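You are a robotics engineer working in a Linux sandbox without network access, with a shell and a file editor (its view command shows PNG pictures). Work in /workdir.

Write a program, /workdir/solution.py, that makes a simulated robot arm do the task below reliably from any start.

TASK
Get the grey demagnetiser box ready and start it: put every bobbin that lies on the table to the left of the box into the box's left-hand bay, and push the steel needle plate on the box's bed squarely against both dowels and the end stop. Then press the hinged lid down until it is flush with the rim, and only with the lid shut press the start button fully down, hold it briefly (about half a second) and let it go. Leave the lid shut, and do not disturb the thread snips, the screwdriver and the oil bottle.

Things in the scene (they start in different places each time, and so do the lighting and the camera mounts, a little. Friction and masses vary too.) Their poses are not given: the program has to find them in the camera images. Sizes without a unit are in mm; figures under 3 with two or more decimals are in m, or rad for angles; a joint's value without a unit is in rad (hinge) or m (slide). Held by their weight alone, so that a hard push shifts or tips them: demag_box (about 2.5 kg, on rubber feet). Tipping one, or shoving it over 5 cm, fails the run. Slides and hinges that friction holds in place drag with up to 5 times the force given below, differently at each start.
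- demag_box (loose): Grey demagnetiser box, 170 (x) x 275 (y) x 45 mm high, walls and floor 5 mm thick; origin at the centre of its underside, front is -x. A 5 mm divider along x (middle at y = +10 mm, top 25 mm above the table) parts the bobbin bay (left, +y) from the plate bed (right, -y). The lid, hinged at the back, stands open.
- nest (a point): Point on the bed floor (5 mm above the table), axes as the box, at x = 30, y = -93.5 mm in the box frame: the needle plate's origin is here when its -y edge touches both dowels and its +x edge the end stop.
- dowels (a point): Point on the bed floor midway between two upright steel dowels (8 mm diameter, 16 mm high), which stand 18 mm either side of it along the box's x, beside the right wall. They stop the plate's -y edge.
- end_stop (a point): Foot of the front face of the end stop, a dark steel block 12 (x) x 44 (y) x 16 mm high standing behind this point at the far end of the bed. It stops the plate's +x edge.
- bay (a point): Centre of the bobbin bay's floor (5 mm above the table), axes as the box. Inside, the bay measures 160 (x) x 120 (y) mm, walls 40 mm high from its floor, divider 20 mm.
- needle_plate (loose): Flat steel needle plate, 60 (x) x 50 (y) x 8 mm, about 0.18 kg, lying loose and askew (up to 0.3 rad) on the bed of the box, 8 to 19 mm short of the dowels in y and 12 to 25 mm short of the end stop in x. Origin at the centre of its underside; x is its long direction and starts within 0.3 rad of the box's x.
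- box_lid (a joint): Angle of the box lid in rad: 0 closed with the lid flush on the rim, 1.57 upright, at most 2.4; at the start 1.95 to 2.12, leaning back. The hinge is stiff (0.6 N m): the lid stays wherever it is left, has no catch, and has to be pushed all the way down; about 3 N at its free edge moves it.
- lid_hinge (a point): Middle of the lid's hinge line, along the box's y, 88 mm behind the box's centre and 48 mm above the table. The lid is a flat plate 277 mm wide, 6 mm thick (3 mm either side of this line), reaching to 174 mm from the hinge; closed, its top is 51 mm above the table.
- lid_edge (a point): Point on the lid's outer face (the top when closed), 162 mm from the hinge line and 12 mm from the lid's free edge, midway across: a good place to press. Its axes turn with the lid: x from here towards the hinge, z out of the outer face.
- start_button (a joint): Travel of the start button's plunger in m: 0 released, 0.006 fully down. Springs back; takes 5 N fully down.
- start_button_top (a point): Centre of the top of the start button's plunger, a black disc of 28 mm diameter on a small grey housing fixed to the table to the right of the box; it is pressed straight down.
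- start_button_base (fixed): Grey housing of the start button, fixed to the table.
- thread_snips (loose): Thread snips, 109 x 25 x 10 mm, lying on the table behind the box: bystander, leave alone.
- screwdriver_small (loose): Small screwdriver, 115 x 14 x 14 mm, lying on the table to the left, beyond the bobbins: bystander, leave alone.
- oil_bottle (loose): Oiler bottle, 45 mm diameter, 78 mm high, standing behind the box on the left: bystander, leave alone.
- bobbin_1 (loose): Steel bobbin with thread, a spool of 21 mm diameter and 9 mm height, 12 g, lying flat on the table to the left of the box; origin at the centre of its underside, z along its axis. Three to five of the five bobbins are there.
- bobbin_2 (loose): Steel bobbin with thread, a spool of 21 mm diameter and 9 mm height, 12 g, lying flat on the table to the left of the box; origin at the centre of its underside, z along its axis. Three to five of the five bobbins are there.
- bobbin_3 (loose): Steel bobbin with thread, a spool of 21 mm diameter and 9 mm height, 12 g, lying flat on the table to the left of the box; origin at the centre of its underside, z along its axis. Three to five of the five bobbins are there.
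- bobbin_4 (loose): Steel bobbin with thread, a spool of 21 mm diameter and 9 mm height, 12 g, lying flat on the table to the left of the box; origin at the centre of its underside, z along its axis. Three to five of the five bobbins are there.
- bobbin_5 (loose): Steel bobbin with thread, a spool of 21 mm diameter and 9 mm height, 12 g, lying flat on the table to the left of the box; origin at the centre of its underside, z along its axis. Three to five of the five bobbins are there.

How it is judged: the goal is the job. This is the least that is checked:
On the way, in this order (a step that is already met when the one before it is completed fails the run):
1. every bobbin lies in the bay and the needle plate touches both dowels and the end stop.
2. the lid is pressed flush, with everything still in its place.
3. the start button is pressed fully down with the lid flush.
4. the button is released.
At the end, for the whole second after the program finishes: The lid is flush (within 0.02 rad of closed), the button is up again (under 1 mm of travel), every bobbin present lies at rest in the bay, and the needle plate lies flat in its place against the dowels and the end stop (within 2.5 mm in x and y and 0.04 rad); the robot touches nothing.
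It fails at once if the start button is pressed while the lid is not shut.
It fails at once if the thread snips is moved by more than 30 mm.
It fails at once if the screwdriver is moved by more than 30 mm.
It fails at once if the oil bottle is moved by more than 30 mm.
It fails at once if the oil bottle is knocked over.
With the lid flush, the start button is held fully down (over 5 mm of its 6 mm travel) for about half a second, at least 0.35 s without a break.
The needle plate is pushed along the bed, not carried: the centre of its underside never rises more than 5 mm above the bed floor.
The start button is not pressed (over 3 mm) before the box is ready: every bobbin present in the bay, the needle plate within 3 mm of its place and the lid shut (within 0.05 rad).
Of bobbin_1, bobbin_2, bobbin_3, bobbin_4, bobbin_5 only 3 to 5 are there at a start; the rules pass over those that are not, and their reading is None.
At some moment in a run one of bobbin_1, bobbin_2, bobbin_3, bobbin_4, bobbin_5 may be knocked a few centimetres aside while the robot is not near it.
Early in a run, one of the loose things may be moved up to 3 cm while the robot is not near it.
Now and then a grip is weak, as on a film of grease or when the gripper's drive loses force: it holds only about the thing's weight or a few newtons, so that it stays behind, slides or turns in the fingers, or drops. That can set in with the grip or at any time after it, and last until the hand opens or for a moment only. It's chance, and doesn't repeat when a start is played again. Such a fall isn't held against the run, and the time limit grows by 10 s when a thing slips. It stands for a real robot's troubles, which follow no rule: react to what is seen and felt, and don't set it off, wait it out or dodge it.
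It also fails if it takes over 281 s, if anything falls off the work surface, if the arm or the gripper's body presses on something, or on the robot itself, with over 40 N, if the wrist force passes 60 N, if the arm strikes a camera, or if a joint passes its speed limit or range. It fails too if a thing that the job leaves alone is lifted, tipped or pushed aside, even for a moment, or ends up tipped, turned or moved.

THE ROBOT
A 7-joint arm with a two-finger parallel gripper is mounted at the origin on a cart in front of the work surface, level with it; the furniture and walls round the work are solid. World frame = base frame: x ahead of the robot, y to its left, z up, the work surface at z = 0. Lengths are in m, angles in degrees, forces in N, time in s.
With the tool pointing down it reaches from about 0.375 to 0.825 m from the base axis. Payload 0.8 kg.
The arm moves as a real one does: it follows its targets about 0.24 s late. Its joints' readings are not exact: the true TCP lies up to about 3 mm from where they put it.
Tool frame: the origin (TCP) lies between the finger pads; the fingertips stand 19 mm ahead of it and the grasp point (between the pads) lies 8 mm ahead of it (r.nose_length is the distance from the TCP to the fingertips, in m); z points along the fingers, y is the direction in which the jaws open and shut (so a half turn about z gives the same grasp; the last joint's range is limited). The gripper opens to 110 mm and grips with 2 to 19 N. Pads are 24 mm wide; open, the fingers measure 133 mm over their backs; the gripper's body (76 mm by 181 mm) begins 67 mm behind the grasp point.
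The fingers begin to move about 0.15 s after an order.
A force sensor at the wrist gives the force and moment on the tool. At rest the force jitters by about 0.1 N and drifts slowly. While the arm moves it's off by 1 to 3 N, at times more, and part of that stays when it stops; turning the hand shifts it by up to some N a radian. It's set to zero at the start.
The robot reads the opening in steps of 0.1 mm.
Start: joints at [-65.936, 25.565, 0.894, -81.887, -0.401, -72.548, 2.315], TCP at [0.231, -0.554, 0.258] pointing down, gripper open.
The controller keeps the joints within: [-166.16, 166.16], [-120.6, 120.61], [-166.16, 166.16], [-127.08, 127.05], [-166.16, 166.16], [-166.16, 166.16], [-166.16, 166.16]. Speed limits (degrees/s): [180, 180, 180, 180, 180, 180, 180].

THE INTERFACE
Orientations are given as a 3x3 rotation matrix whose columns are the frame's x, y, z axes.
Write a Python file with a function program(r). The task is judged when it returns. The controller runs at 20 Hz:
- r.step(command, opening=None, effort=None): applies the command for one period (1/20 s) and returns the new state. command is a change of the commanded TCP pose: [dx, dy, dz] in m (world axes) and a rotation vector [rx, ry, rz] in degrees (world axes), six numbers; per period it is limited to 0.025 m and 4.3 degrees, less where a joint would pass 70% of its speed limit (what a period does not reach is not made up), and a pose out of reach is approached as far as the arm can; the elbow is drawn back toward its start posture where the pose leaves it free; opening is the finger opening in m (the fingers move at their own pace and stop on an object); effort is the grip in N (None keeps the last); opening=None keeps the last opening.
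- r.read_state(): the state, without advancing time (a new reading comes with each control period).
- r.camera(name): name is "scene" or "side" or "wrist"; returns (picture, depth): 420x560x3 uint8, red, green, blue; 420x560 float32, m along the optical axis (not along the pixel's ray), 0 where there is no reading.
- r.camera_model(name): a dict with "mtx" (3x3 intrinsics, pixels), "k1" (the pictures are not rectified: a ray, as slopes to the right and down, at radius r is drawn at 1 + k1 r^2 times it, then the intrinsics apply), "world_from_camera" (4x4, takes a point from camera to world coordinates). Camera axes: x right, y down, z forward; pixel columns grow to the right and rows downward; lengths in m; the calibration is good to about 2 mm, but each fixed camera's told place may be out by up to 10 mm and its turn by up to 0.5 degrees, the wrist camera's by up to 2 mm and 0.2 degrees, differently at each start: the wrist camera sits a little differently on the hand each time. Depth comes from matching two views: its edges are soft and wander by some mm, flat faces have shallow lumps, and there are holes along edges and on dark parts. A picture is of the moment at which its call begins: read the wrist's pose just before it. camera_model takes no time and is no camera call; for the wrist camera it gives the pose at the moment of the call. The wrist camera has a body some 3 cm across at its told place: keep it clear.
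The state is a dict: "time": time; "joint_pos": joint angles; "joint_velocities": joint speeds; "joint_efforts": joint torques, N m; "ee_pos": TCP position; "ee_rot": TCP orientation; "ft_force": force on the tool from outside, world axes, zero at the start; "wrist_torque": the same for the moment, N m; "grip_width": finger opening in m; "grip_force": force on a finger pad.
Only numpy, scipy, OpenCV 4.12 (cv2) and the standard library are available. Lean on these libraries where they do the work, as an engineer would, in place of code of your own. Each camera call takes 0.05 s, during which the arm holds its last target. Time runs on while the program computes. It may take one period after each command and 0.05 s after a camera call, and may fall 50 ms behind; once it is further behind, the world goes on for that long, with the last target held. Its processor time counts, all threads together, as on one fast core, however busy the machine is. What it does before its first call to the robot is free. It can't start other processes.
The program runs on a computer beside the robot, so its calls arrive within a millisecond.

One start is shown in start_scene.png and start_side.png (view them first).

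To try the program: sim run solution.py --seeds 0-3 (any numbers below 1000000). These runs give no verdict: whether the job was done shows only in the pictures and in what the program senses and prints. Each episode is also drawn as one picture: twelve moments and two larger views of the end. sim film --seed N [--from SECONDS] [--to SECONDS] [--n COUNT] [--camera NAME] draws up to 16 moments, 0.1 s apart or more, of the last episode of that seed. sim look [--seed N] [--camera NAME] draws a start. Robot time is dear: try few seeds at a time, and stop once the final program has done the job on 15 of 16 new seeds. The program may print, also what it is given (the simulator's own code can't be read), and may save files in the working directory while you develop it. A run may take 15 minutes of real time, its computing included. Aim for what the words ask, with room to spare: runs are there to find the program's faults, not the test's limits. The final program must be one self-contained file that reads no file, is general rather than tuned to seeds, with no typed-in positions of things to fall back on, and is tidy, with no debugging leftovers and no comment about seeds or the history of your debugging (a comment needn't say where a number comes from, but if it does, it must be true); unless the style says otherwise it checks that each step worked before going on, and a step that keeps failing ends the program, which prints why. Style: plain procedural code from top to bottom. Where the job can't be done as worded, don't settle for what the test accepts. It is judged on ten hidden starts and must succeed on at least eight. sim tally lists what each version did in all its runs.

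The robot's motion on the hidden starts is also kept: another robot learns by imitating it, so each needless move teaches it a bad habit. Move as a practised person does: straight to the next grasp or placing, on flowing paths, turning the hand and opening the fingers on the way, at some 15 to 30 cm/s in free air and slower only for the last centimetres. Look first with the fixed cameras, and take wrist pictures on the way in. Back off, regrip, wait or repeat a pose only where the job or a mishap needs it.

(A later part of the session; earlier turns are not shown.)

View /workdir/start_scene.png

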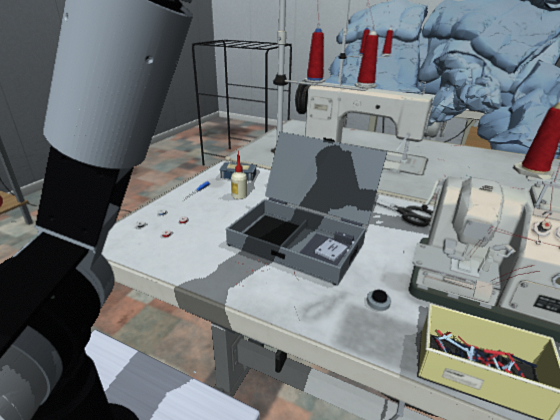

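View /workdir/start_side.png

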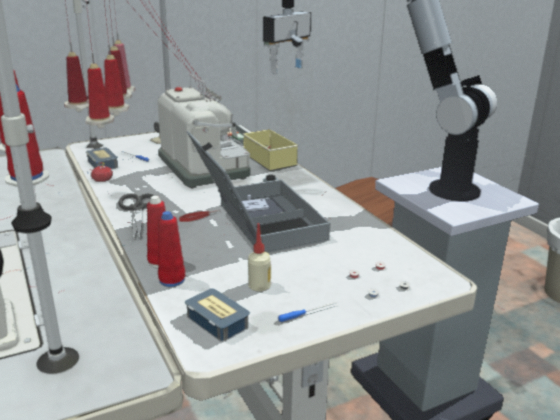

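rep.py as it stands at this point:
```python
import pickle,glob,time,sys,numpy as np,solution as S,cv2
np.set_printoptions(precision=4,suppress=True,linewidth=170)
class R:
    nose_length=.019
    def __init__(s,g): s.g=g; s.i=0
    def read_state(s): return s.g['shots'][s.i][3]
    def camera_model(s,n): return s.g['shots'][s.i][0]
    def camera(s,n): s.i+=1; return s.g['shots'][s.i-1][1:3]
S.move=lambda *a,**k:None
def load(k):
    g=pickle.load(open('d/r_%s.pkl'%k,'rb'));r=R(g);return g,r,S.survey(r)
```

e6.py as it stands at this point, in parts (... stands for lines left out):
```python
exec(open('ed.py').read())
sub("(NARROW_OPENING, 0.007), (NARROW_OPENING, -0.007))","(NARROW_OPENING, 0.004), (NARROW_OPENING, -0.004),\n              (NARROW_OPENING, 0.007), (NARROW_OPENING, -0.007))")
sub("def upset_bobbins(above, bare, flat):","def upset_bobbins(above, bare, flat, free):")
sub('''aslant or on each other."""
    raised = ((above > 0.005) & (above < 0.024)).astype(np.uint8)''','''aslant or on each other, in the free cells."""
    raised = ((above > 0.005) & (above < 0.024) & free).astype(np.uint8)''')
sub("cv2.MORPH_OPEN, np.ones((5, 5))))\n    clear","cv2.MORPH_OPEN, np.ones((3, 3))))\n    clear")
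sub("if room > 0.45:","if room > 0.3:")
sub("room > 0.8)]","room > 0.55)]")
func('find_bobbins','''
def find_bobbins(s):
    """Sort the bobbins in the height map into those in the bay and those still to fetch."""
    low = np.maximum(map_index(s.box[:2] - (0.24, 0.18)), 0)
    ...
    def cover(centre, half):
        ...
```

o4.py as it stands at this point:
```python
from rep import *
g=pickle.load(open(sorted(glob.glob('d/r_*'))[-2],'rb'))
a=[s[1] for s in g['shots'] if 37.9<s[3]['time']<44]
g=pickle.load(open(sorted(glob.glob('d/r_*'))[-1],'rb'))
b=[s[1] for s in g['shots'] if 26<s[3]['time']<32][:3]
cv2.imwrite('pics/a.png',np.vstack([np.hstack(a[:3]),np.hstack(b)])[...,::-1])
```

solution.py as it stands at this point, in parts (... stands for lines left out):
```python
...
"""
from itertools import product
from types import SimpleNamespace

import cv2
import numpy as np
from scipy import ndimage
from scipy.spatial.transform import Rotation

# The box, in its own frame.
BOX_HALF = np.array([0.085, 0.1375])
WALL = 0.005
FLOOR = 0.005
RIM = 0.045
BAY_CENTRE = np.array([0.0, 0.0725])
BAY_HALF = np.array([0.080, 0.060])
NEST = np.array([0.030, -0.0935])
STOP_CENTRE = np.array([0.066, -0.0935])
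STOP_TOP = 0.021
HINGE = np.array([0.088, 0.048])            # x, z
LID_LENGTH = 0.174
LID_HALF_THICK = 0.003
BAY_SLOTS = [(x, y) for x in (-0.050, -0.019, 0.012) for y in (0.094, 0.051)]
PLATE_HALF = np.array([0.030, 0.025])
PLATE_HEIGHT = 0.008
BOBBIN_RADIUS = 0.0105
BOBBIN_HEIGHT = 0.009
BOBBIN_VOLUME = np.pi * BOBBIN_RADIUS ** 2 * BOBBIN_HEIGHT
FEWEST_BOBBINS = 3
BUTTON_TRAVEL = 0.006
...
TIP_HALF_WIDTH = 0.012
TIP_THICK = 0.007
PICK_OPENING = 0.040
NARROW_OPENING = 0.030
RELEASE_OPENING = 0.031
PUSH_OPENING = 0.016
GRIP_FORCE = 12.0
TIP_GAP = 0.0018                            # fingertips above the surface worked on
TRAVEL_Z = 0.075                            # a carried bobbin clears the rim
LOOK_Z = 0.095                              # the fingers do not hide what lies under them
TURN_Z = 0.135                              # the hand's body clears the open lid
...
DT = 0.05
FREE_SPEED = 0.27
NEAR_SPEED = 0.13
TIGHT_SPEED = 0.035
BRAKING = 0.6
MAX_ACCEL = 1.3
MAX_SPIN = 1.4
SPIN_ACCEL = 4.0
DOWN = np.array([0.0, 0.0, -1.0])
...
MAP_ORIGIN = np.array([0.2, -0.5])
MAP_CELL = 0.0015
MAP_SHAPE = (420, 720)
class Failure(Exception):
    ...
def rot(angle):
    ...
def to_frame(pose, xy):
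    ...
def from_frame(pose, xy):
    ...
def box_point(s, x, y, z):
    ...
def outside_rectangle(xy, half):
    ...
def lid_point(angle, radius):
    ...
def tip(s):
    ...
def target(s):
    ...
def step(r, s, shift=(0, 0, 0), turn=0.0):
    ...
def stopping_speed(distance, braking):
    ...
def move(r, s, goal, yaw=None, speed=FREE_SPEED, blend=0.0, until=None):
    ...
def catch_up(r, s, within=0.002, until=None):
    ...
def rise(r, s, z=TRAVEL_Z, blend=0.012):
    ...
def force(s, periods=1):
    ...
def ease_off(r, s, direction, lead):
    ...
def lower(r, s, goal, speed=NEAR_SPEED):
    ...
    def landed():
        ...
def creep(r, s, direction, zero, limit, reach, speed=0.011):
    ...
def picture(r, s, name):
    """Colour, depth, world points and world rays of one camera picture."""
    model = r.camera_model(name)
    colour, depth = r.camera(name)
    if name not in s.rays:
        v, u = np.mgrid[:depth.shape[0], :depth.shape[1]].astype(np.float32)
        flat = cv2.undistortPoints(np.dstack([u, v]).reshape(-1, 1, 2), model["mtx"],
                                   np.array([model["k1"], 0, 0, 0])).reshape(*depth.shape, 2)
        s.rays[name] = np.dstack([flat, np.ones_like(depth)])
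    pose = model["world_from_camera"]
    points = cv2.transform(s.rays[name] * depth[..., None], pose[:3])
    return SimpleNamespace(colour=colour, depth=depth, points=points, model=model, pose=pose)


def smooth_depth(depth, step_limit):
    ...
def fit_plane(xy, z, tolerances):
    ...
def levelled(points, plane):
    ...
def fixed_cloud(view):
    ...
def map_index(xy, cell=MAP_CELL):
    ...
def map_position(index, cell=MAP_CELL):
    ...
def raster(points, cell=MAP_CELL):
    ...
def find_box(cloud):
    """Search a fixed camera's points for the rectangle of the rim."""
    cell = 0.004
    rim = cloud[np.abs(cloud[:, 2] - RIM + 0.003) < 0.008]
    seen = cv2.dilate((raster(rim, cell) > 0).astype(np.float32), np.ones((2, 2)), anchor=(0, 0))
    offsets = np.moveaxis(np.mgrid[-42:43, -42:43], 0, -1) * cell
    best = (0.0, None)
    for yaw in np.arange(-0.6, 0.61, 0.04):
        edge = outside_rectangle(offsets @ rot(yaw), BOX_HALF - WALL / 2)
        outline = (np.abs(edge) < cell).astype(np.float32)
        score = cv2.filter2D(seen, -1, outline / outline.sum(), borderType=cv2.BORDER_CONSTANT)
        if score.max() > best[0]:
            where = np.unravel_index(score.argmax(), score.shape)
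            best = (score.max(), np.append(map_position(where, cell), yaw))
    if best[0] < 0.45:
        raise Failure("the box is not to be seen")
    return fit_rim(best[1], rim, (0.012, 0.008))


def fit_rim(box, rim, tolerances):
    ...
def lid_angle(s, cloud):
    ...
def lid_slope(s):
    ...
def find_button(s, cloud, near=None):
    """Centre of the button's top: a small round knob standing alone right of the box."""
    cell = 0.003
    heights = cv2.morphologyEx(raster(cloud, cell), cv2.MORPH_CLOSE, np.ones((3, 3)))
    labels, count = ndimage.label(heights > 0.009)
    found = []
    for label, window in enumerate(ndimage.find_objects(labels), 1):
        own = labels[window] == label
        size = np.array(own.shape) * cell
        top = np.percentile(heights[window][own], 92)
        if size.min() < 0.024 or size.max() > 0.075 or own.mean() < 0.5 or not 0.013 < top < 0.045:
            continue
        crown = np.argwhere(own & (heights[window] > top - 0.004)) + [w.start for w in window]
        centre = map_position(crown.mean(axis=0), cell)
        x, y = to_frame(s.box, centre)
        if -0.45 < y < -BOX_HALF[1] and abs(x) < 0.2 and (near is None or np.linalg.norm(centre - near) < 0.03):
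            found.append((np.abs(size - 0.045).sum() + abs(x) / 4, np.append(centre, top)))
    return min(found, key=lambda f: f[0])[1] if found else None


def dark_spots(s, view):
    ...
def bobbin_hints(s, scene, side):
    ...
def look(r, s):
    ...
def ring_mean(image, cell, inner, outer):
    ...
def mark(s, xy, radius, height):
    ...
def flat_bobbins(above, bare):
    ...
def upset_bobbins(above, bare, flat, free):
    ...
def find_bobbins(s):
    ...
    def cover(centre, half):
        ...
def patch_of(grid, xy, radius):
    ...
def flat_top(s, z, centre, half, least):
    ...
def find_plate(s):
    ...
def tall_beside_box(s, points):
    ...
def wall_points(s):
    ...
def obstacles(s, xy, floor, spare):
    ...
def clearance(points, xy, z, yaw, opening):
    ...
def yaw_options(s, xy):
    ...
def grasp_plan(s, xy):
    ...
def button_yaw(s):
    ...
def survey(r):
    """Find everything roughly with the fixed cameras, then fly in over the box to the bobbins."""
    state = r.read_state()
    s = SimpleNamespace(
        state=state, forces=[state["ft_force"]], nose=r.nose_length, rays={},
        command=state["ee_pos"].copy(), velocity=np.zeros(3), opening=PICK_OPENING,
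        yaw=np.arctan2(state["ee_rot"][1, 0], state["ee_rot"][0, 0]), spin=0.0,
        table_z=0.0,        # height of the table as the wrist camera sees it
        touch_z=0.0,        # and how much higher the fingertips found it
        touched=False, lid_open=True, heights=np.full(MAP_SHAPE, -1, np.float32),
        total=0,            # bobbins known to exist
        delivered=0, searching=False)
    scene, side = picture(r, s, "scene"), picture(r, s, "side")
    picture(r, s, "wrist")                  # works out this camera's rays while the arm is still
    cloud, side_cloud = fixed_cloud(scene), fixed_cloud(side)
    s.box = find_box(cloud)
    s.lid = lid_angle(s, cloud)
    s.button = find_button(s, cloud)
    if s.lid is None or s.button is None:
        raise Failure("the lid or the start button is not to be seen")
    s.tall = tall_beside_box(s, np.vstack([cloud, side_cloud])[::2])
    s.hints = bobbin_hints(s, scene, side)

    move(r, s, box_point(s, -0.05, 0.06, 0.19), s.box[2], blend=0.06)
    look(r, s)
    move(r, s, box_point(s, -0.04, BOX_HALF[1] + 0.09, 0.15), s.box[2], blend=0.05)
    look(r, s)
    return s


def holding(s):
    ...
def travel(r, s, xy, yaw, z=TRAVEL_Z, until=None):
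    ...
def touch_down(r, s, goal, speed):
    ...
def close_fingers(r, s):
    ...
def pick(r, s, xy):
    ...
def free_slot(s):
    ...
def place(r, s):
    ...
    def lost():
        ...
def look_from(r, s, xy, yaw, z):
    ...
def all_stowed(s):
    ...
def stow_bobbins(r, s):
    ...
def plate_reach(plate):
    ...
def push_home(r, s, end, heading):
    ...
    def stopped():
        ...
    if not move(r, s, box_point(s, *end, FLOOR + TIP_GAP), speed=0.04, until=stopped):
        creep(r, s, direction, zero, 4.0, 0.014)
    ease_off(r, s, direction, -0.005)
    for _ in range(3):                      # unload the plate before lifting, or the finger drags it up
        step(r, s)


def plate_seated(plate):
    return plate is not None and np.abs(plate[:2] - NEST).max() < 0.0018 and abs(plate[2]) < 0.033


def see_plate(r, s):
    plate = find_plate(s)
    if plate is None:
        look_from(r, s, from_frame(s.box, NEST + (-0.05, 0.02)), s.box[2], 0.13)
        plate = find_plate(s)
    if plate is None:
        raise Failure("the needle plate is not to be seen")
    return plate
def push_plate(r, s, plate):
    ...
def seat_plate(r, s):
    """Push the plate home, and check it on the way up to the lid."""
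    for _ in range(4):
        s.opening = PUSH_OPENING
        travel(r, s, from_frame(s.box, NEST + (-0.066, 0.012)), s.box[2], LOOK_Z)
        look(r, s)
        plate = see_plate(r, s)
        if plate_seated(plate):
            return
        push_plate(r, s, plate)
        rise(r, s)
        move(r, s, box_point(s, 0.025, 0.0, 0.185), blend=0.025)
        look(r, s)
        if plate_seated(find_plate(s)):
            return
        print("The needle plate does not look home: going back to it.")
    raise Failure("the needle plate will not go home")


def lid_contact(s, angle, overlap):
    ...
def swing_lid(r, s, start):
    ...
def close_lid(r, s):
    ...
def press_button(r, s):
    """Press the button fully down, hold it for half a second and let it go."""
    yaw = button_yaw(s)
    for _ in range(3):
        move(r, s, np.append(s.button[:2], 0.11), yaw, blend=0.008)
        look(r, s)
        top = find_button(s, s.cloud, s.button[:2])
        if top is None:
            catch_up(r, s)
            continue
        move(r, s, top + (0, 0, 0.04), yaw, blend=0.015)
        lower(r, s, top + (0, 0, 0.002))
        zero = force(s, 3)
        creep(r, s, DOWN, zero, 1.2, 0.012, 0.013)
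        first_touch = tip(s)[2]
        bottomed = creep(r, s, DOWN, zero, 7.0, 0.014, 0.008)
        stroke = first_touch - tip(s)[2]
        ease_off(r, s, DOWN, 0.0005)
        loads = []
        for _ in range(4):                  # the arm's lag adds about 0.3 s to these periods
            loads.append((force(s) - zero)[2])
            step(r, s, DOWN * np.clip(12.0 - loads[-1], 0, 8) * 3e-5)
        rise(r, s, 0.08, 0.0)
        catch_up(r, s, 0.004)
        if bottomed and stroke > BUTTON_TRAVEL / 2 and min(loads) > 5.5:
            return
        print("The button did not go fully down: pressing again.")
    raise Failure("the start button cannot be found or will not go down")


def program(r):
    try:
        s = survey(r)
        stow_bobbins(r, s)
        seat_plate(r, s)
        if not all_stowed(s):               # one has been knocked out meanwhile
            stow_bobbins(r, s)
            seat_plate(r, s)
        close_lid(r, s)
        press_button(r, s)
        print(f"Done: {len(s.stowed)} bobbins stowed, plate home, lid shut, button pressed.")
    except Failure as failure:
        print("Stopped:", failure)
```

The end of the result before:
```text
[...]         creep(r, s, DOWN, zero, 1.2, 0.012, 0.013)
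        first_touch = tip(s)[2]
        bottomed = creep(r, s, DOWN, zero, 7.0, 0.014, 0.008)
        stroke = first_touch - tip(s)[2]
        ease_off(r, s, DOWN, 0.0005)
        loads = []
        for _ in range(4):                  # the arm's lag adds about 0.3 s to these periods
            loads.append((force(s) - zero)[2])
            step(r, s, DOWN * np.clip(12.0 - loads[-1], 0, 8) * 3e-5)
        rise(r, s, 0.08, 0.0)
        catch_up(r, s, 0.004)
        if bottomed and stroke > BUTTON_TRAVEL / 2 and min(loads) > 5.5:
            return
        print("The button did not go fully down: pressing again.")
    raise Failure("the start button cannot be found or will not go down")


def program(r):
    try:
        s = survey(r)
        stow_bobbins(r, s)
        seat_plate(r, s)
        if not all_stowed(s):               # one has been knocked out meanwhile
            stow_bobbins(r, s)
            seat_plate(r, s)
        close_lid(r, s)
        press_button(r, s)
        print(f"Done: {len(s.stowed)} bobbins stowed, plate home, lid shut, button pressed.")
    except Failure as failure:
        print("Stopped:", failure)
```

```bash
cd /workdir; cat > e8.py <<'E'
exec(open('ed.py').read())
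sub("from scipy.spatial.transform import Rotation\n","")
sub("Colour, depth, world points and world rays of one camera picture.","Colour, depth and world points of one camera picture.")
sub("labels, count = ndimage.label(heights > 0.009)","labels, _ = ndimage.label(heights > 0.009)")
func('plate_seated','''
def plate_seated(plate):
    if plate is None:
        return False
    gaps = np.array([NEST[0] - plate[0], plate[1] - NEST[1]])       # to the end stop, to the dowels
    return -0.003 < gaps.min() and gaps.max() < 0.0018 and abs(plate[2]) < 0.033
''')
sub("        delivered=0, searching=False)","""        stowed=[],          # places of those in the bay,
        loose=[],           # of those still to fetch,
        certain=[],         # and of those among them that cannot be anything else
        delivered=0, searching=False)""")
sub('''        rise(r, s, 0.08, 0.0)
        catch_up(r, s, 0.004)
        if bottomed and stroke > BUTTON_TRAVEL / 2 and min(loads) > 5.5:
            return
''','''        rise(r, s, LOOK_Z, 0.0)
        catch_up(r, s, 0.004)
        if bottomed and stroke > BUTTON_TRAVEL / 2 and min(loads) > 5.5:
            look(r, s)
            after = find_button(s, s.cloud, top[:2])
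            if after is not None and after[2] < top[2] - BUTTON_TRAVEL / 2:
                raise Failure("the start button has stuck down")
            return
''')
func('program','''
def program(r):
    try:
        s = survey(r)
        for _ in range(3):
            stow_bobbins(r, s)
            seat_plate(r, s)
            if all_stowed(s):
                break
        else:
            raise Failure("the bobbins do not stay in the bay")
        close_lid(r, s)
        press_button(r, s)
        print(f"Done: {len(s.stowed)} bobbins stowed, plate home, lid shut, button pressed.")
    except Failure as failure:
        print("Stopped:", failure)
''')
save()
E
python3 e8.py; sed -n 378,600p solution.py; awk 'length>120' solution.py
cat > o5.py <<'E'
from rep import *
import re
src=open('solution.py').read().replace("    if best[0] < 0.45:","    print('box',round(best[0],2),end=' ')\n    if best[0] < 0.45:").replace("            found.append((np.abs(size","            print('btn',size,round(own.mean(),2),round(top,4),end=' ');found.append((np.abs(size")
exec(src,S.__dict__);S.move=lambda *a,**k:None;S.look=lambda *a:None
for f in sorted(glob.glob('d/r_*')):
    g,r,s=load(f[4:-4]);print('lid %.2f'%s.lid,len(s.hints))
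E
python3 o5.py
```

```text
    s.state = r.read_state()
    view = picture(r, s, "wrist")
    hand = np.eye(4)
    hand[:3, :3], hand[:3, 3] = s.state["ee_rot"], s.state["ee_pos"]
    x, y, z = cv2.split(cv2.transform(view.points, np.linalg.inv(hand)[:3]))
    own = (view.depth > 0) & (x < 0.045) & (np.abs(y) < 0.1) & (z < s.nose + 0.008)
    own = cv2.dilate(own.astype(np.uint8), np.ones((9, 9))) > 0
    usable = smooth_depth(view.depth, 0.008) & ~own & (view.points[..., 2] > -0.02)
    cloud = np.compress(usable.ravel(), view.points.reshape(-1, 3), axis=0)

    sample = cloud[::47]
    edge = outside_rectangle(to_frame(s.box, sample[:, :2]), BOX_HALF)
    ground = (sample[:, 2] - FLOOR * (edge < 0))[np.abs(edge) > 0.015]
    plane = fit_plane(sample[np.abs(edge) > 0.015, :2], ground, (0.012, 0.004, 0.002, 0.0015))
    s.table_z = plane @ (*s.state["ee_pos"][:2], 1)
    s.cloud = levelled(cloud, plane)
    if s.lid_open:
        rim = s.cloud[np.abs(s.cloud[:, 2] - RIM) < 0.003][::2]
        s.box = fit_rim(s.box, rim, (0.035, 0.02, 0.008, 0.005, 0.005))
        fresh = raster(s.cloud)
        np.copyto(s.heights, fresh, where=fresh > -1)
        find_bobbins(s)
        in_view = sum((patch_of(fresh, b, 0.006) > -1).mean() > 0.5 for b in s.certain)
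        s.total = max(s.total, min(s.delivered, len(s.stowed)) + in_view)


def ring_mean(image, cell, inner, outer):
    """Mean of the image over a ring round each cell."""
    n = int(outer / cell)
    radius = np.hypot(*np.mgrid[-n:n + 1, -n:n + 1]) * cell
    kernel = ((radius >= inner) & (radius <= outer)).astype(np.float32)
    return cv2.filter2D(image, -1, kernel / kernel.sum())


def mark(s, xy, radius, height):
    """Enter in the height map what the hand has just changed."""
    cv2.circle(s.heights, tuple(map_index(xy)[::-1].tolist()), round(radius / MAP_CELL), height, -1)
    find_bobbins(s)


def flat_bobbins(above, bare):
    """(cell, stands alone) of each bobbin lying flat, from the heights above the ground."""
    top = ((above > 0.006) & (above < 0.012)).astype(np.float32)
    cell = 2 * MAP_CELL
    coarse_top, coarse_bare = (cv2.resize(m, None, fx=0.5, fy=0.5, interpolation=cv2.INTER_AREA)
                               for m in (top, bare))
    filled = ring_mean(coarse_top, cell, 0.0, 0.0088)
    around = ring_mean(coarse_top, cell, 0.014, 0.0185)
    clear = ring_mean(coarse_bare, cell, 0.014, 0.0185)
    score = np.where((filled > 0.7) & (around < 0.35) & (clear > 0.3), filled - around, 0)
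    found = []
    while score.max() > 0:
        peak = np.unravel_index(score.argmax(), score.shape)
        cv2.circle(score, (int(peak[1]), int(peak[0])), int(0.016 / cell), 0, -1)
        patch = tuple(slice(max(2 * p - 7, 0), 2 * p + 9) for p in peak)
        centre = np.argwhere(top[patch] > 0).mean(axis=0) + [w.start for w in patch]
        found.append((centre, around[peak] < 0.1 and clear[peak] > 0.55))
    return found


def upset_bobbins(above, bare, flat, free):
    """The same for bobbins that have fallen on edge, aslant or on each other, in the free cells."""
    raised = ((above > 0.005) & (above < 0.024) & free).astype(np.uint8)
    for centre, _ in flat:
        cv2.circle(raised, (round(centre[1]), round(centre[0])), int(0.0135 / MAP_CELL), 0, -1)
    labels, _ = ndimage.label(cv2.morphologyEx(raised, cv2.MORPH_OPEN, np.ones((3, 3))))
    clear = ring_mean(bare, MAP_CELL, 0.015, 0.020)
    found = []
    for label, window in enumerate(ndimage.find_objects(labels), 1):
        own = labels[window] == label
        count = round(above[window][own].sum() * MAP_CELL ** 2 / BOBBIN_VOLUME)
        if count and max(own.shape) * MAP_CELL < 0.018 + 0.012 * count and count <= 2:
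            centre = np.argwhere(own).mean(axis=0) + [w.start for w in window]
            room = clear[round(centre[0]), round(centre[1])]
            if room > 0.3:
                found += [(centre, room > 0.55)] * count
    return found


def find_bobbins(s):
    """Sort the bobbins in the height map into those in the bay and those still to fetch."""
    low = np.maximum(map_index(s.box[:2] - (0.24, 0.18)), 0)
    heights = s.heights[low[0]:low[0] + 280, low[1]:low[1] + 480]

    def cover(centre, half):
        corners = from_frame(s.box, centre + half * np.array([[1, 1], [1, -1], [-1, -1], [-1, 1]]))
        polygon = (map_index(corners) - low)[:, ::-1].astype(np.int32)
        return cv2.fillConvexPoly(np.zeros(heights.shape, np.uint8), polygon, 1) > 0

    above = cv2.medianBlur(heights - np.float32(FLOOR) * cover(0.0, BOX_HALF), 3)
    bare = ((above > -0.5) & (above < 0.004)).astype(np.float32)
    flat, upset = flat_bobbins(above, bare), []
    if s.searching:
        upset = upset_bobbins(above, bare, flat, cover(BAY_CENTRE, BAY_HALF - 0.003) | ~cover(0.0, BOX_HALF + 0.003))

    s.stowed, s.loose, doubtful = [], [], []
    for k, (cell, alone) in enumerate(flat + upset):
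        centre = map_position(cell + low)
        x, y = local = to_frame(s.box, centre)
        inside = outside_rectangle(local, BOX_HALF) < 0
        if outside_rectangle(local - BAY_CENTRE, BAY_HALF) < 0:
            s.stowed.append(centre)
        elif not inside and y < BOX_HALF[1] and x > 0:
            continue                        # behind the box, where the snips lie
        elif k < len(flat) and not inside:
            s.loose.append(centre)
        elif alone:                         # else it is part of the plate or of a tool
            doubtful.append(centre)
    s.certain = list(s.loose)
    if len(s.stowed) + len(s.loose) < max(s.total, FEWEST_BOBBINS):
        s.loose += doubtful
    s.hints = [h for h in s.hints if (patch_of(s.heights, h, 0.015) == -1).mean() > 0.5]


def patch_of(grid, xy, radius):
    low, high = np.maximum(map_index(xy - radius), 0), map_index(xy + radius) + 1
    return grid[low[0]:high[0], low[1]:high[1]]


def flat_top(s, z, centre, half, least):
    """Box-frame cells of the largest flat top at height z, inside a rectangle of that frame
    and at least least mm wide, in the last wrist picture."""
    cell = 0.001
    xy = to_frame(s.box, s.cloud[np.abs(s.cloud[:, 2] - z) < 0.0035, :2]) - centre
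    index = ((xy[outside_rectangle(xy, half) < 0] + half) / cell).astype(int) + 3
    mask = np.zeros((2 * np.asarray(half) / cell).astype(int) + 7, np.uint8)
    mask[tuple(index.T)] = 1
    mask = cv2.morphologyEx(mask, cv2.MORPH_CLOSE, np.ones((3, 3)))
    mask = cv2.morphologyEx(mask, cv2.MORPH_OPEN, np.ones((least, least)))
    labels, count = ndimage.label(ndimage.binary_fill_holes(mask))
    if count == 0:
        return np.empty((0, 2))
    return (np.argwhere(labels == 1 + np.bincount(labels.ravel())[1:].argmax()) - 2.5) * cell - half + centre


def find_plate(s):
    """The plate's pose in the box frame from the last wrist picture, None if it or the end stop is
    partly hidden. The box frame is first trued up on the end stop, a closer mark than the rim."""
    stop = flat_top(s, STOP_TOP, STOP_CENTRE, (0.013, 0.03), 5)
    if len(stop) < 350 or np.ptp(stop[:, 1]) < 0.039:
        return None
    s.box[:2] = from_frame(s.box, stop.mean(axis=0) - STOP_CENTRE)
    cells = flat_top(s, FLOOR + PLATE_HEIGHT, (0.0, -0.0625), (0.08, 0.07), 5)
    if not 0.85 < len(cells) * 1e-6 / (4 * PLATE_HALF.prod()) < 1.15:
        return None
    centre = cells.mean(axis=0)
    fourth_moment = (((cells - centre) @ (1, 1j)) ** 4).sum()       # points against a rectangle's axes
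    return np.append(centre, np.angle(-fourth_moment) / 4)


# --------------------------------------------------------------- clearance

def tall_beside_box(s, points):
    """Points of tall things beside the box. Depth misses thin tops such as a spout, so they are raised."""
    beside = np.abs(to_frame(s.box, points[:, :2])[:, 1]) > BOX_HALF[1] + 0.02
    return points[beside & (points[:, 2] > 0.06) & (points[:, 2] < 0.22)] + (0, 0, 0.04)


def wall_points(s):
    """Points (x, y, z, margin) along the top of the box's walls."""
    t = np.linspace(-1, 1, 70)
    one = np.ones_like(t)
    outline = np.vstack([np.column_stack(side) for side in ((t, one), (t, -one), (one, t), (-one, t))])
    xy = from_frame(s.box, outline * (BOX_HALF - WALL / 2))
    return np.column_stack([xy, np.tile((RIM, WALL / 2 + 0.001), (len(xy), 1))])


def obstacles(s, xy, floor, spare):
    """Points (x, y, z, margin) that the hand must keep off when working at xy.
    What the map shows within spare of xy is the work itself."""
    patch = cv2.medianBlur(patch_of(s.heights, xy, 0.13).copy(), 3)
    cells = np.argwhere(patch > floor + 0.005)
    mapped = np.column_stack([map_position(cells + np.maximum(map_index(xy - 0.13), 0)), patch[tuple(cells.T)]])
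    distance = np.linalg.norm(mapped[:, :2] - xy, axis=1)
    off_wall = np.abs(outside_rectangle(to_frame(s.box, mapped[:, :2]), BOX_HALF - WALL / 2)) > 0.009
    groups = [(mapped[(distance > spare) & (distance < 0.05) & off_wall], 0.0),
              (tall_beside_box(s, mapped[::3]), 0.004),
              (s.tall[np.linalg.norm(s.tall[:, :2] - xy, axis=1) < 0.16], 0.010)]
    if s.lid_open:
        across = np.linspace(-BOX_HALF[1], BOX_HALF[1], 28)
        for radius in np.linspace(0, LID_LENGTH, 24):
            x, z = lid_point(s.lid, radius)
            row = from_frame(s.box, np.column_stack([np.full(28, x), across]))
            groups.append((np.column_stack([row, np.full(28, z)]), 0.008))
    return np.vstack([wall_points(s)] + [np.column_stack([p, np.full(len(p), m)]) for p, m in groups])


def clearance(points, xy, z, yaw, opening):
    """Least sideways room between the points and the hand with its fingertips at (xy, z)."""
    local = to_frame(np.append(xy, yaw), points[:, :2])
    parts = (  # centre, half size, height of the underside above the fingertips
        ((0, 0), (TIP_HALF_WIDTH, opening / 2 + TIP_THICK), -0.01),     # fingertips
        ((0, 0), (TIP_HALF_WIDTH, opening / 2 + 0.012), 0.030),         # fingers
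        ((0, 0), (0.038, 0.091), 0.072),                                # body
        ((0.067, -0.008), (0.018, 0.018), 0.128))                       # camera
    room = 1.0
    for centre, half, underside in parts:
        level = points[:, 2] > z + underside
        if level.any():
            room = min(room, (outside_rectangle(local[level] - centre, half) - points[level, 3]).min())
    return room


def yaw_options(s, xy):
    """Yaws that the wrist can reach at xy, nearest to the present one first."""
    options = s.box[2] + np.radians(np.arange(-120, 121, 10))
    options = options[np.abs(options - np.arctan2(xy[1], xy[0])) < 2.4]
    return options[np.argsort(np.abs(options - s.yaw - 0.05))]      # ties turn the camera to the left


def grasp_plan(s, xy):
    """The plainest grasp of the bobbin at xy that has room, or else the roomiest.
    Beside a wall the hand opens less and the pads take the bobbin off centre."""
    floor = FLOOR if outside_rectangle(to_frame(s.box, xy), BOX_HALF) < 0 else 0.0
    points = obstacles(s, xy, floor, BOBBIN_RADIUS + 0.0055)
    styles = ((PICK_OPENING, 0.0), (NARROW_OPENING, 0.0), (NARROW_OPENING, 0.004), (NARROW_OPENING, -0.004),
              (NARROW_OPENING, 0.007), (NARROW_OPENING, -0.007))
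    best = SimpleNamespace(room=-np.inf)
    for (opening, offset), yaw in product(styles, yaw_options(s, xy)):
        centre = xy + rot(yaw)[:, 0] * offset
        room = clearance(points, centre, floor, yaw, opening)
        if room > best.room + 0.0005 or room >= 0.004:
            best = SimpleNamespace(goal=np.append(centre, floor + TIP_GAP), yaw=yaw, opening=opening, room=room)
box 0.99 btn [0.048 0.045] 0.72 0.0204 lid 2.07 3
box 0.98 btn [0.051 0.042] 0.64 0.0218 lid 1.96 3
box 0.99 btn [0.054 0.042] 0.59 0.0231 lid 2.10 4
box 0.94 btn [0.042 0.039] 0.77 0.0202 lid 1.95 5
box 0.97 btn [0.048 0.042] 0.71 0.02 lid 2.04 4
box 0.96 btn [0.051 0.042] 0.67 0.0223 lid 2.13 2
box 0.98 btn [0.051 0.045] 0.56 0.0203 lid 2.11 5
box 0.98 btn [0.045 0.036] 0.77 0.0237 lid 2.04 4
box 0.99 btn [0.042 0.039] 0.77 0.0213 lid 2.11 3
box 0.97 btn [0.048 0.042] 0.71 0.02 lid 2.04 4
box 0.99 btn [0.042 0.039] 0.77 0.0213 lid 2.11 3
box 0.96 btn [0.048 0.039] 0.71 0.0215 lid 1.97 3
box 0.97 btn [0.042 0.036] 0.8 0.0185 lid 2.04 3
box 0.99 btn [0.042 0.039] 0.77 0.0213 lid 2.11 3
box 0.98 btn [0.057 0.042] 0.6 0.0225 lid 2.10 4
box 0.99 btn [0.042 0.039] 0.77 0.0213 lid 2.11 3
```

```bash
cd /workdir; cat > e9.py <<'E'
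exec(open('ed.py').read())
sub("size.max() > 0.075 or own.mean() < 0.5","size.max() > 0.08 or own.mean() < 0.35")
sub("patch > floor + 0.005","patch > floor + 0.0035")
sub("centre, half, least):","centre, half):")
sub('''inside a rectangle of that frame
    and at least least mm wide, in the last wrist picture."""''','''inside a rectangle of that frame,
    in the last wrist picture."""''')
sub("np.ones((least, least))","np.ones((5, 5))");sub("(0.013, 0.03), 5)","(0.013, 0.03))");sub("(0.08, 0.07), 5)","(0.08, 0.07))")
sub("# points against a rectangle's axes","# its phase is 4 * yaw + pi")
sub("        upset = upset_bobbins(above, bare, flat, cover(BAY_CENTRE, BAY_HALF - 0.003) | ~cover(0.0, BOX_HALF + 0.003))","        free = cover(BAY_CENTRE, BAY_HALF - 0.003) | ~cover(0.0, BOX_HALF + 0.003)\n        upset = upset_bobbins(above, bare, flat, free)")
save()
E
python3 e9.py; cat > o6.py <<'E'
from rep import *
for k in (217001301,217022136,217018968,217058570,218108655):
    g,r,s=load(k);o=[]
    while r.i<len(g['shots'])-4:
        st=g['shots'][r.i][3];S.look(r,s);s.yaw=s.box[2]
        o+=[round(S.grasp_plan(s,b).room*1000) if abs(S.grasp_plan(s,b).yaw-s.yaw)<.01 else 'TURN' for b in s.loose]
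    print(o)
    m=cv2.medianBlur(s.heights,3);print((m[255:290:4,520:560].max(1)*1000).round(1))
E
python3 o6.py
```

```text
[107, 13, 107, 109, 110, 108, 108, 111, 108, 110, 111]
[7.2 6.7 7.2 7.6 7.8 7.  7.6 6.9 6.6]
[43, 124, 112, 23, 113, 124, 44, 114, 43, 123, 45, 112, 126, 113, 123, 42, 126, 43, 124]
[6.3 3.6 1.6 1.3 1.3 1.6 3.2 7.8 7.1]
[54, 113, 40, 55, 119, 54, 115, 116, 116]
[7.7 8.1 8.8 8.7 8.2 8.1 8.6 8.2 7.4]
[67, 130, 126, 128, 34, 127, 129, 67, 130, 126, 130, 129, 66, 129, 131, 129, 65, 126, 128, 130, 128, 131, 128, 129, 128, 131, 132, 128, 128]
[7.  7.4 6.9 6.5 7.4 7.5 6.5 8.3 7.1]
[108, 133, 21, 178, 176, 134, 21, 132, 177, 20, 176, 134, 20, 133, 180, 176, 134, 180, 175, 175]
[1.1 6.9 7.2 7.8 6.7 7.6 6.8 7.6 7.7]
```

```bash
cd /workdir; sim run solution.py --seeds 100-107
```

```text
seed 100: ran (39.05 s)
  peaks (forces smoothed over 0.04 s; joint_speed as a share of its limit): {'wrist_N': 23.7, 'joint_speed': 0.29}
  printed:
    Done: 3 bobbins stowed, plate home, lid shut, button pressed.
seed 101: ran (50.75 s)
  peaks (forces smoothed over 0.04 s; joint_speed as a share of its limit): {'wrist_N': 22.76, 'joint_speed': 0.3}
  printed:
    Done: 5 bobbins stowed, plate home, lid shut, button pressed.
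seed 102: ran (38.51 s, 0.06 s of it while the program computed)
  peaks (forces smoothed over 0.04 s; joint_speed as a share of its limit): {'wrist_N': 23.29, 'joint_speed': 0.28}
  printed:
    Done: 3 bobbins stowed, plate home, lid shut, button pressed.
seed 103: ran (39.96 s, 0.06 s of it while the program computed)
  peaks (forces smoothed over 0.04 s; joint_speed as a share of its limit): {'wrist_N': 24.02, 'joint_speed': 0.29}
  printed:
    Done: 3 bobbins stowed, plate home, lid shut, button pressed.
seed 104: ran (49.4 s)
  peaks (forces smoothed over 0.04 s; joint_speed as a share of its limit): {'wrist_N': 23.67, 'joint_speed': 0.29}
  printed:
    A bobbin was missed or has slipped: looking for it.
    A bobbin was missed or has slipped: looking for it.
    Done: 4 bobbins stowed, plate home, lid shut, button pressed.
seed 105: ran (42.95 s, 0.05 s of it while the program computed)
  peaks (forces smoothed over 0.04 s; joint_speed as a share of its limit): {'wrist_N': 23.98, 'joint_speed': 0.29}
  printed:
    Done: 4 bobbins stowed, plate home, lid shut, button pressed.
seed 106: ran (44.55 s)
  peaks (forces smoothed over 0.04 s; joint_speed as a share of its limit): {'wrist_N': 22.59, 'joint_speed': 0.28}
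  printed:
    A bobbin was missed or has slipped: looking for it.
    A bobbin was missed or has slipped: looking for it.
    Done: 3 bobbins stowed, plate home, lid shut, button pressed.
seed 107: ran (53.05 s, 0.05 s of it while the program computed)
  peaks (forces smoothed over 0.04 s; joint_speed as a share of its limit): {'wrist_N': 23.84, 'joint_speed': 0.28}
  printed:
    A bobbin was missed or has slipped: looking for it.
    Done: 5 bobbins stowed, plate home, lid shut, button pressed.
seed 100 drawn, picture: /workdir/pics/film_37_100.png
seed 101 drawn, picture: /workdir/pics/film_37_101.png
seed 102 drawn, picture: /workdir/pics/film_37_102.png
seed 103 drawn, picture: /workdir/pics/film_37_103.png
seed 104 drawn, picture: /workdir/pics/film_37_104.png
seed 105 drawn, picture: /workdir/pics/film_37_105.png
seed 106 drawn, picture: /workdir/pics/film_37_106.png
seed 107 drawn, picture: /workdir/pics/film_37_107.png
8 run
```

```bash
cd /workdir; sim run solution.py --seeds 108-115 | grep -v drawn
```

View /workdir/pics/film_37_104.png

```text
seed 108: ran (44.51 s, 0.06 s of it while the program computed)
  peaks (forces smoothed over 0.04 s; joint_speed as a share of its limit): {'wrist_N': 23.51, 'joint_speed': 0.28}
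  printed:
    Done: 4 bobbins stowed, plate home, lid shut, button pressed.
seed 109: ran (51.36 s, 0.06 s of it while the program computed)
  peaks (forces smoothed over 0.04 s; joint_speed as a share of its limit): {'wrist_N': 22.51, 'joint_speed': 0.28}
  printed:
    A bobbin was missed or has slipped: looking for it.
    Done: 5 bobbins stowed, plate home, lid shut, button pressed.
seed 110: ran (45.0 s, 0.05 s of it while the program computed)
  peaks (forces smoothed over 0.04 s; joint_speed as a share of its limit): {'wrist_N': 22.13, 'joint_speed': 0.28}
  printed:
    Done: 4 bobbins stowed, plate home, lid shut, button pressed.
seed 111: ran (45.31 s, 0.06 s of it while the program computed)
  peaks (forces smoothed over 0.04 s; joint_speed as a share of its limit): {'wrist_N': 24.71, 'joint_speed': 0.29}
  printed:
    Done: 4 bobbins stowed, plate home, lid shut, button pressed.
seed 112: ran (38.38 s, 0.08 s of it while the program computed)
  peaks (forces smoothed over 0.04 s; joint_speed as a share of its limit): {'wrist_N': 22.11, 'joint_speed': 0.28}
  printed:
    Done: 3 bobbins stowed, plate home, lid shut, button pressed.
seed 113: ran (45.16 s, 0.06 s of it while the program computed)
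  peaks (forces smoothed over 0.04 s; joint_speed as a share of its limit): {'wrist_N': 22.65, 'joint_speed': 0.29}
  printed:
    Done: 4 bobbins stowed, plate home, lid shut, button pressed.
seed 114: ran (39.25 s)
  peaks (forces smoothed over 0.04 s; joint_speed as a share of its limit): {'wrist_N': 22.58, 'joint_speed': 0.29}
  printed:
    Done: 3 bobbins stowed, plate home, lid shut, button pressed.
seed 115: ran (52.35 s)
  peaks (forces smoothed over 0.04 s; joint_speed as a share of its limit): {'wrist_N': 23.2, 'joint_speed': 0.29}
  printed:
    A bobbin was missed or has slipped: looking for it.
    Done: 5 bobbins stowed, plate home, lid shut, button pressed.
8 run
```

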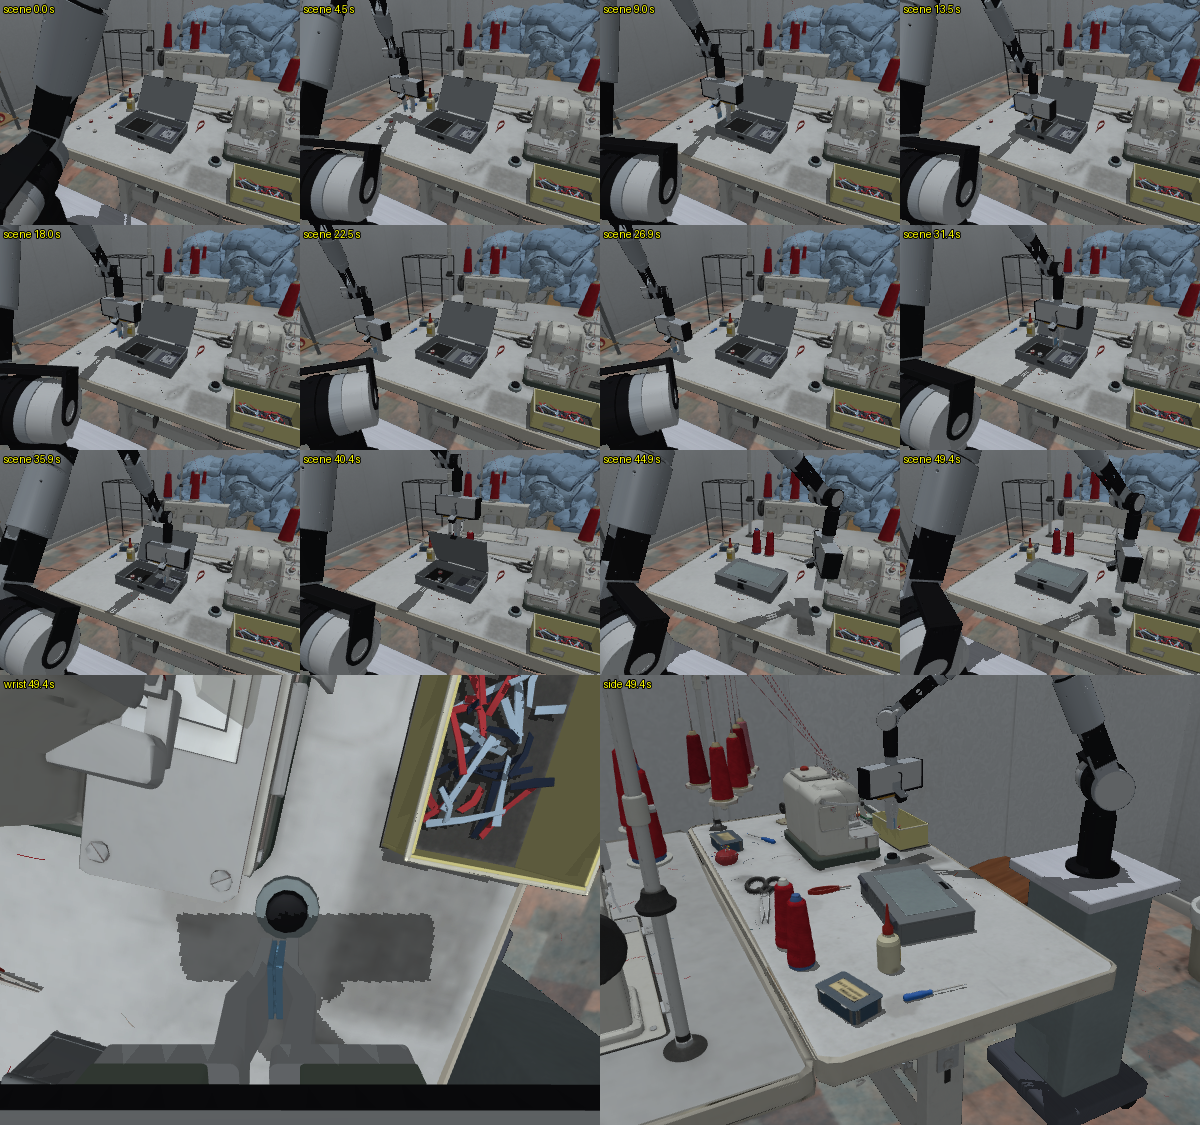

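```bash
cd /workdir; python3 - <<'E'
import cv2,glob,numpy as np
T=[]
for s in range(100,116):
    im=cv2.imread(sorted(glob.glob('pics/film_*_%d.png'%s))[-1])
    a=cv2.resize(im[70:180,55:235],(400,244),interpolation=cv2.INTER_CUBIC);b=cv2.resize(im[450+70:450+180,955:1135],(400,244),interpolation=cv2.INTER_CUBIC)
    cv2.putText(a,str(s),(5,20),0,.7,(0,255,255),2);T.append(np.hstack([a,b]))
cv2.imwrite('pics/a.png',np.vstack([np.hstack(T[i:i+2]) for i in range(0,16,2)]))
E
sim tally | tail -8; grep -n -i "seed\|debug\|pickle\|open(" solution.py
```

View /workdir/pics/a.png

```text
version 5, dbg.py: 4 runs, on seeds 6-9; peak wrist force 26 N, highest fall 1 mm, largest shift of a thing to be left alone 0 mm
version 6, dbg.py: 3 runs, on seeds 10-12; peak wrist force 60 N, highest fall 50 mm, largest shift of a thing to be left alone 0 mm
version 7, dbg.py: 3 runs, on seeds 10,13-14; peak wrist force 24 N, highest fall 55 mm, largest shift of a thing to be left alone 0 mm
version 8, dbg.py: 3 runs, on seeds 13,15-16; peak wrist force 24 N, highest fall 51 mm, largest shift of a thing to be left alone 0 mm
version 9, dbg.py: 1 runs, on seeds 13; peak wrist force 23 N, highest fall 48 mm, largest shift of a thing to be left alone 0 mm
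version 10, dbg.py: 1 runs, on seeds 17; peak wrist force 22 N, highest fall 0 mm, largest shift of a thing to be left alone 0 mm
version 11, dbg.py: 1 runs, on seeds 13; peak wrist force 22 N, highest fall 48 mm, largest shift of a thing to be left alone 0 mm
version 12, solution.py as it stands: 16 runs, on seeds 100-115; peak wrist force 25 N, highest fall 2 mm, largest shift of a thing to be left alone 0 mm
```

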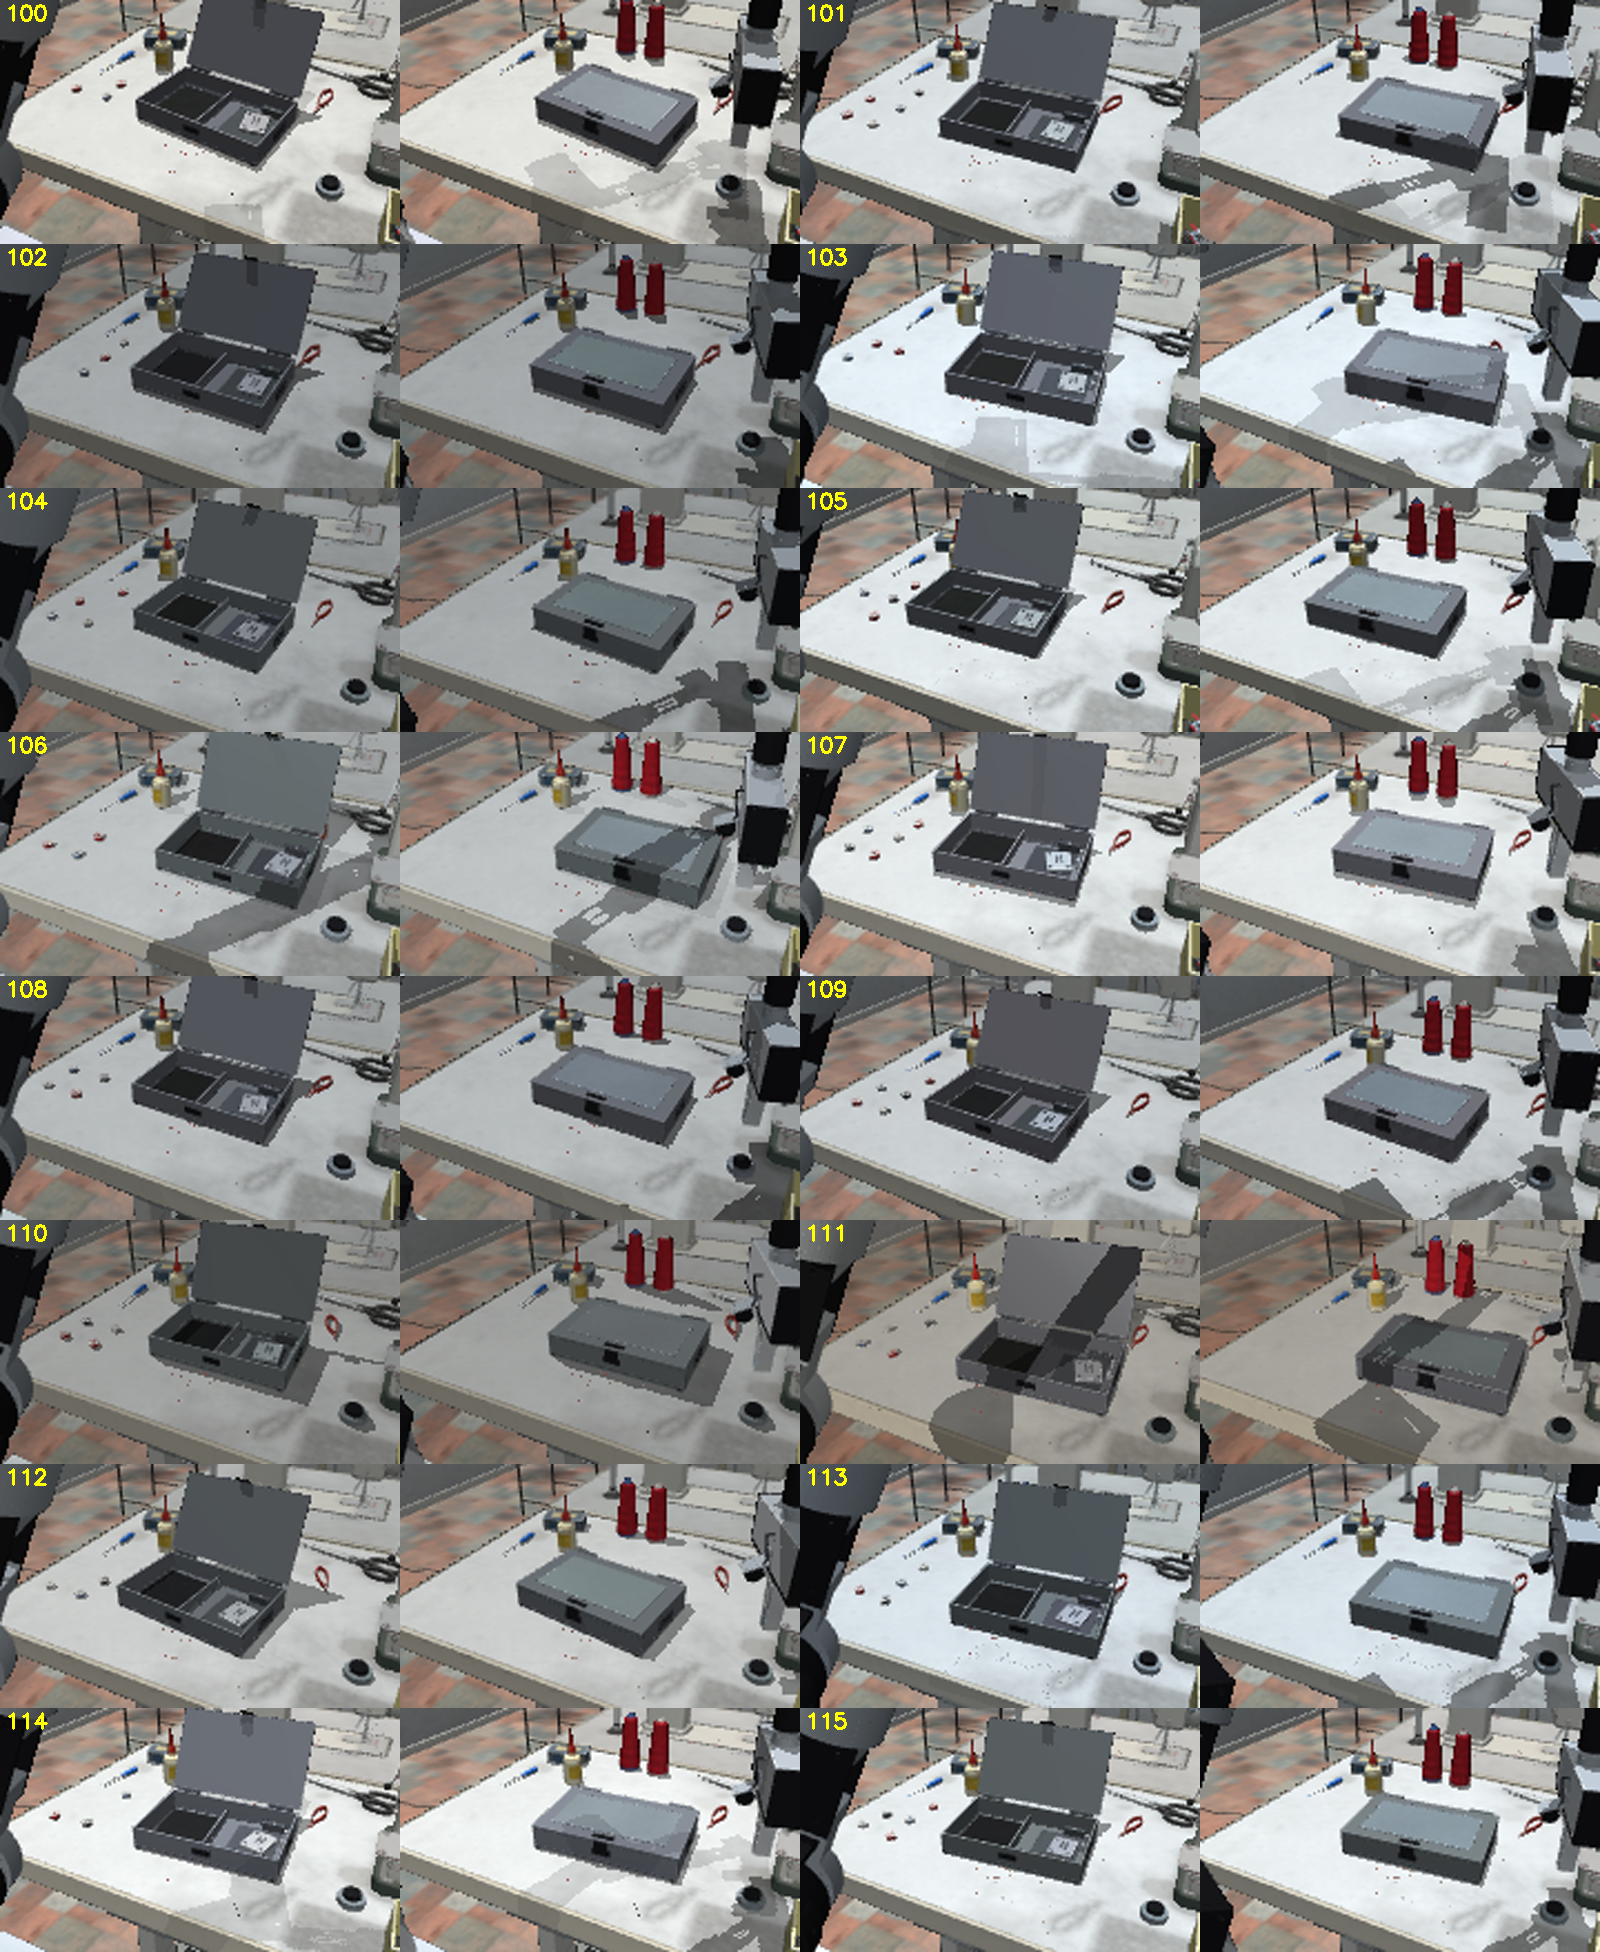

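```bash
cd /workdir; python3 - <<'E'
import pickle,numpy as np
for k in (218108655,218226314,217991676,217746556,217821473,217789460):
    L=pickle.load(open('d/r_%d.pkl'%k,'rb'))['log'][-70:];z=np.array([l['tip'][2] for l in L]);print((z<z.min()+.0006).sum()*.05)
E
```

```text
0.5
0.5
0.5
0.5
0.5
0.5
```

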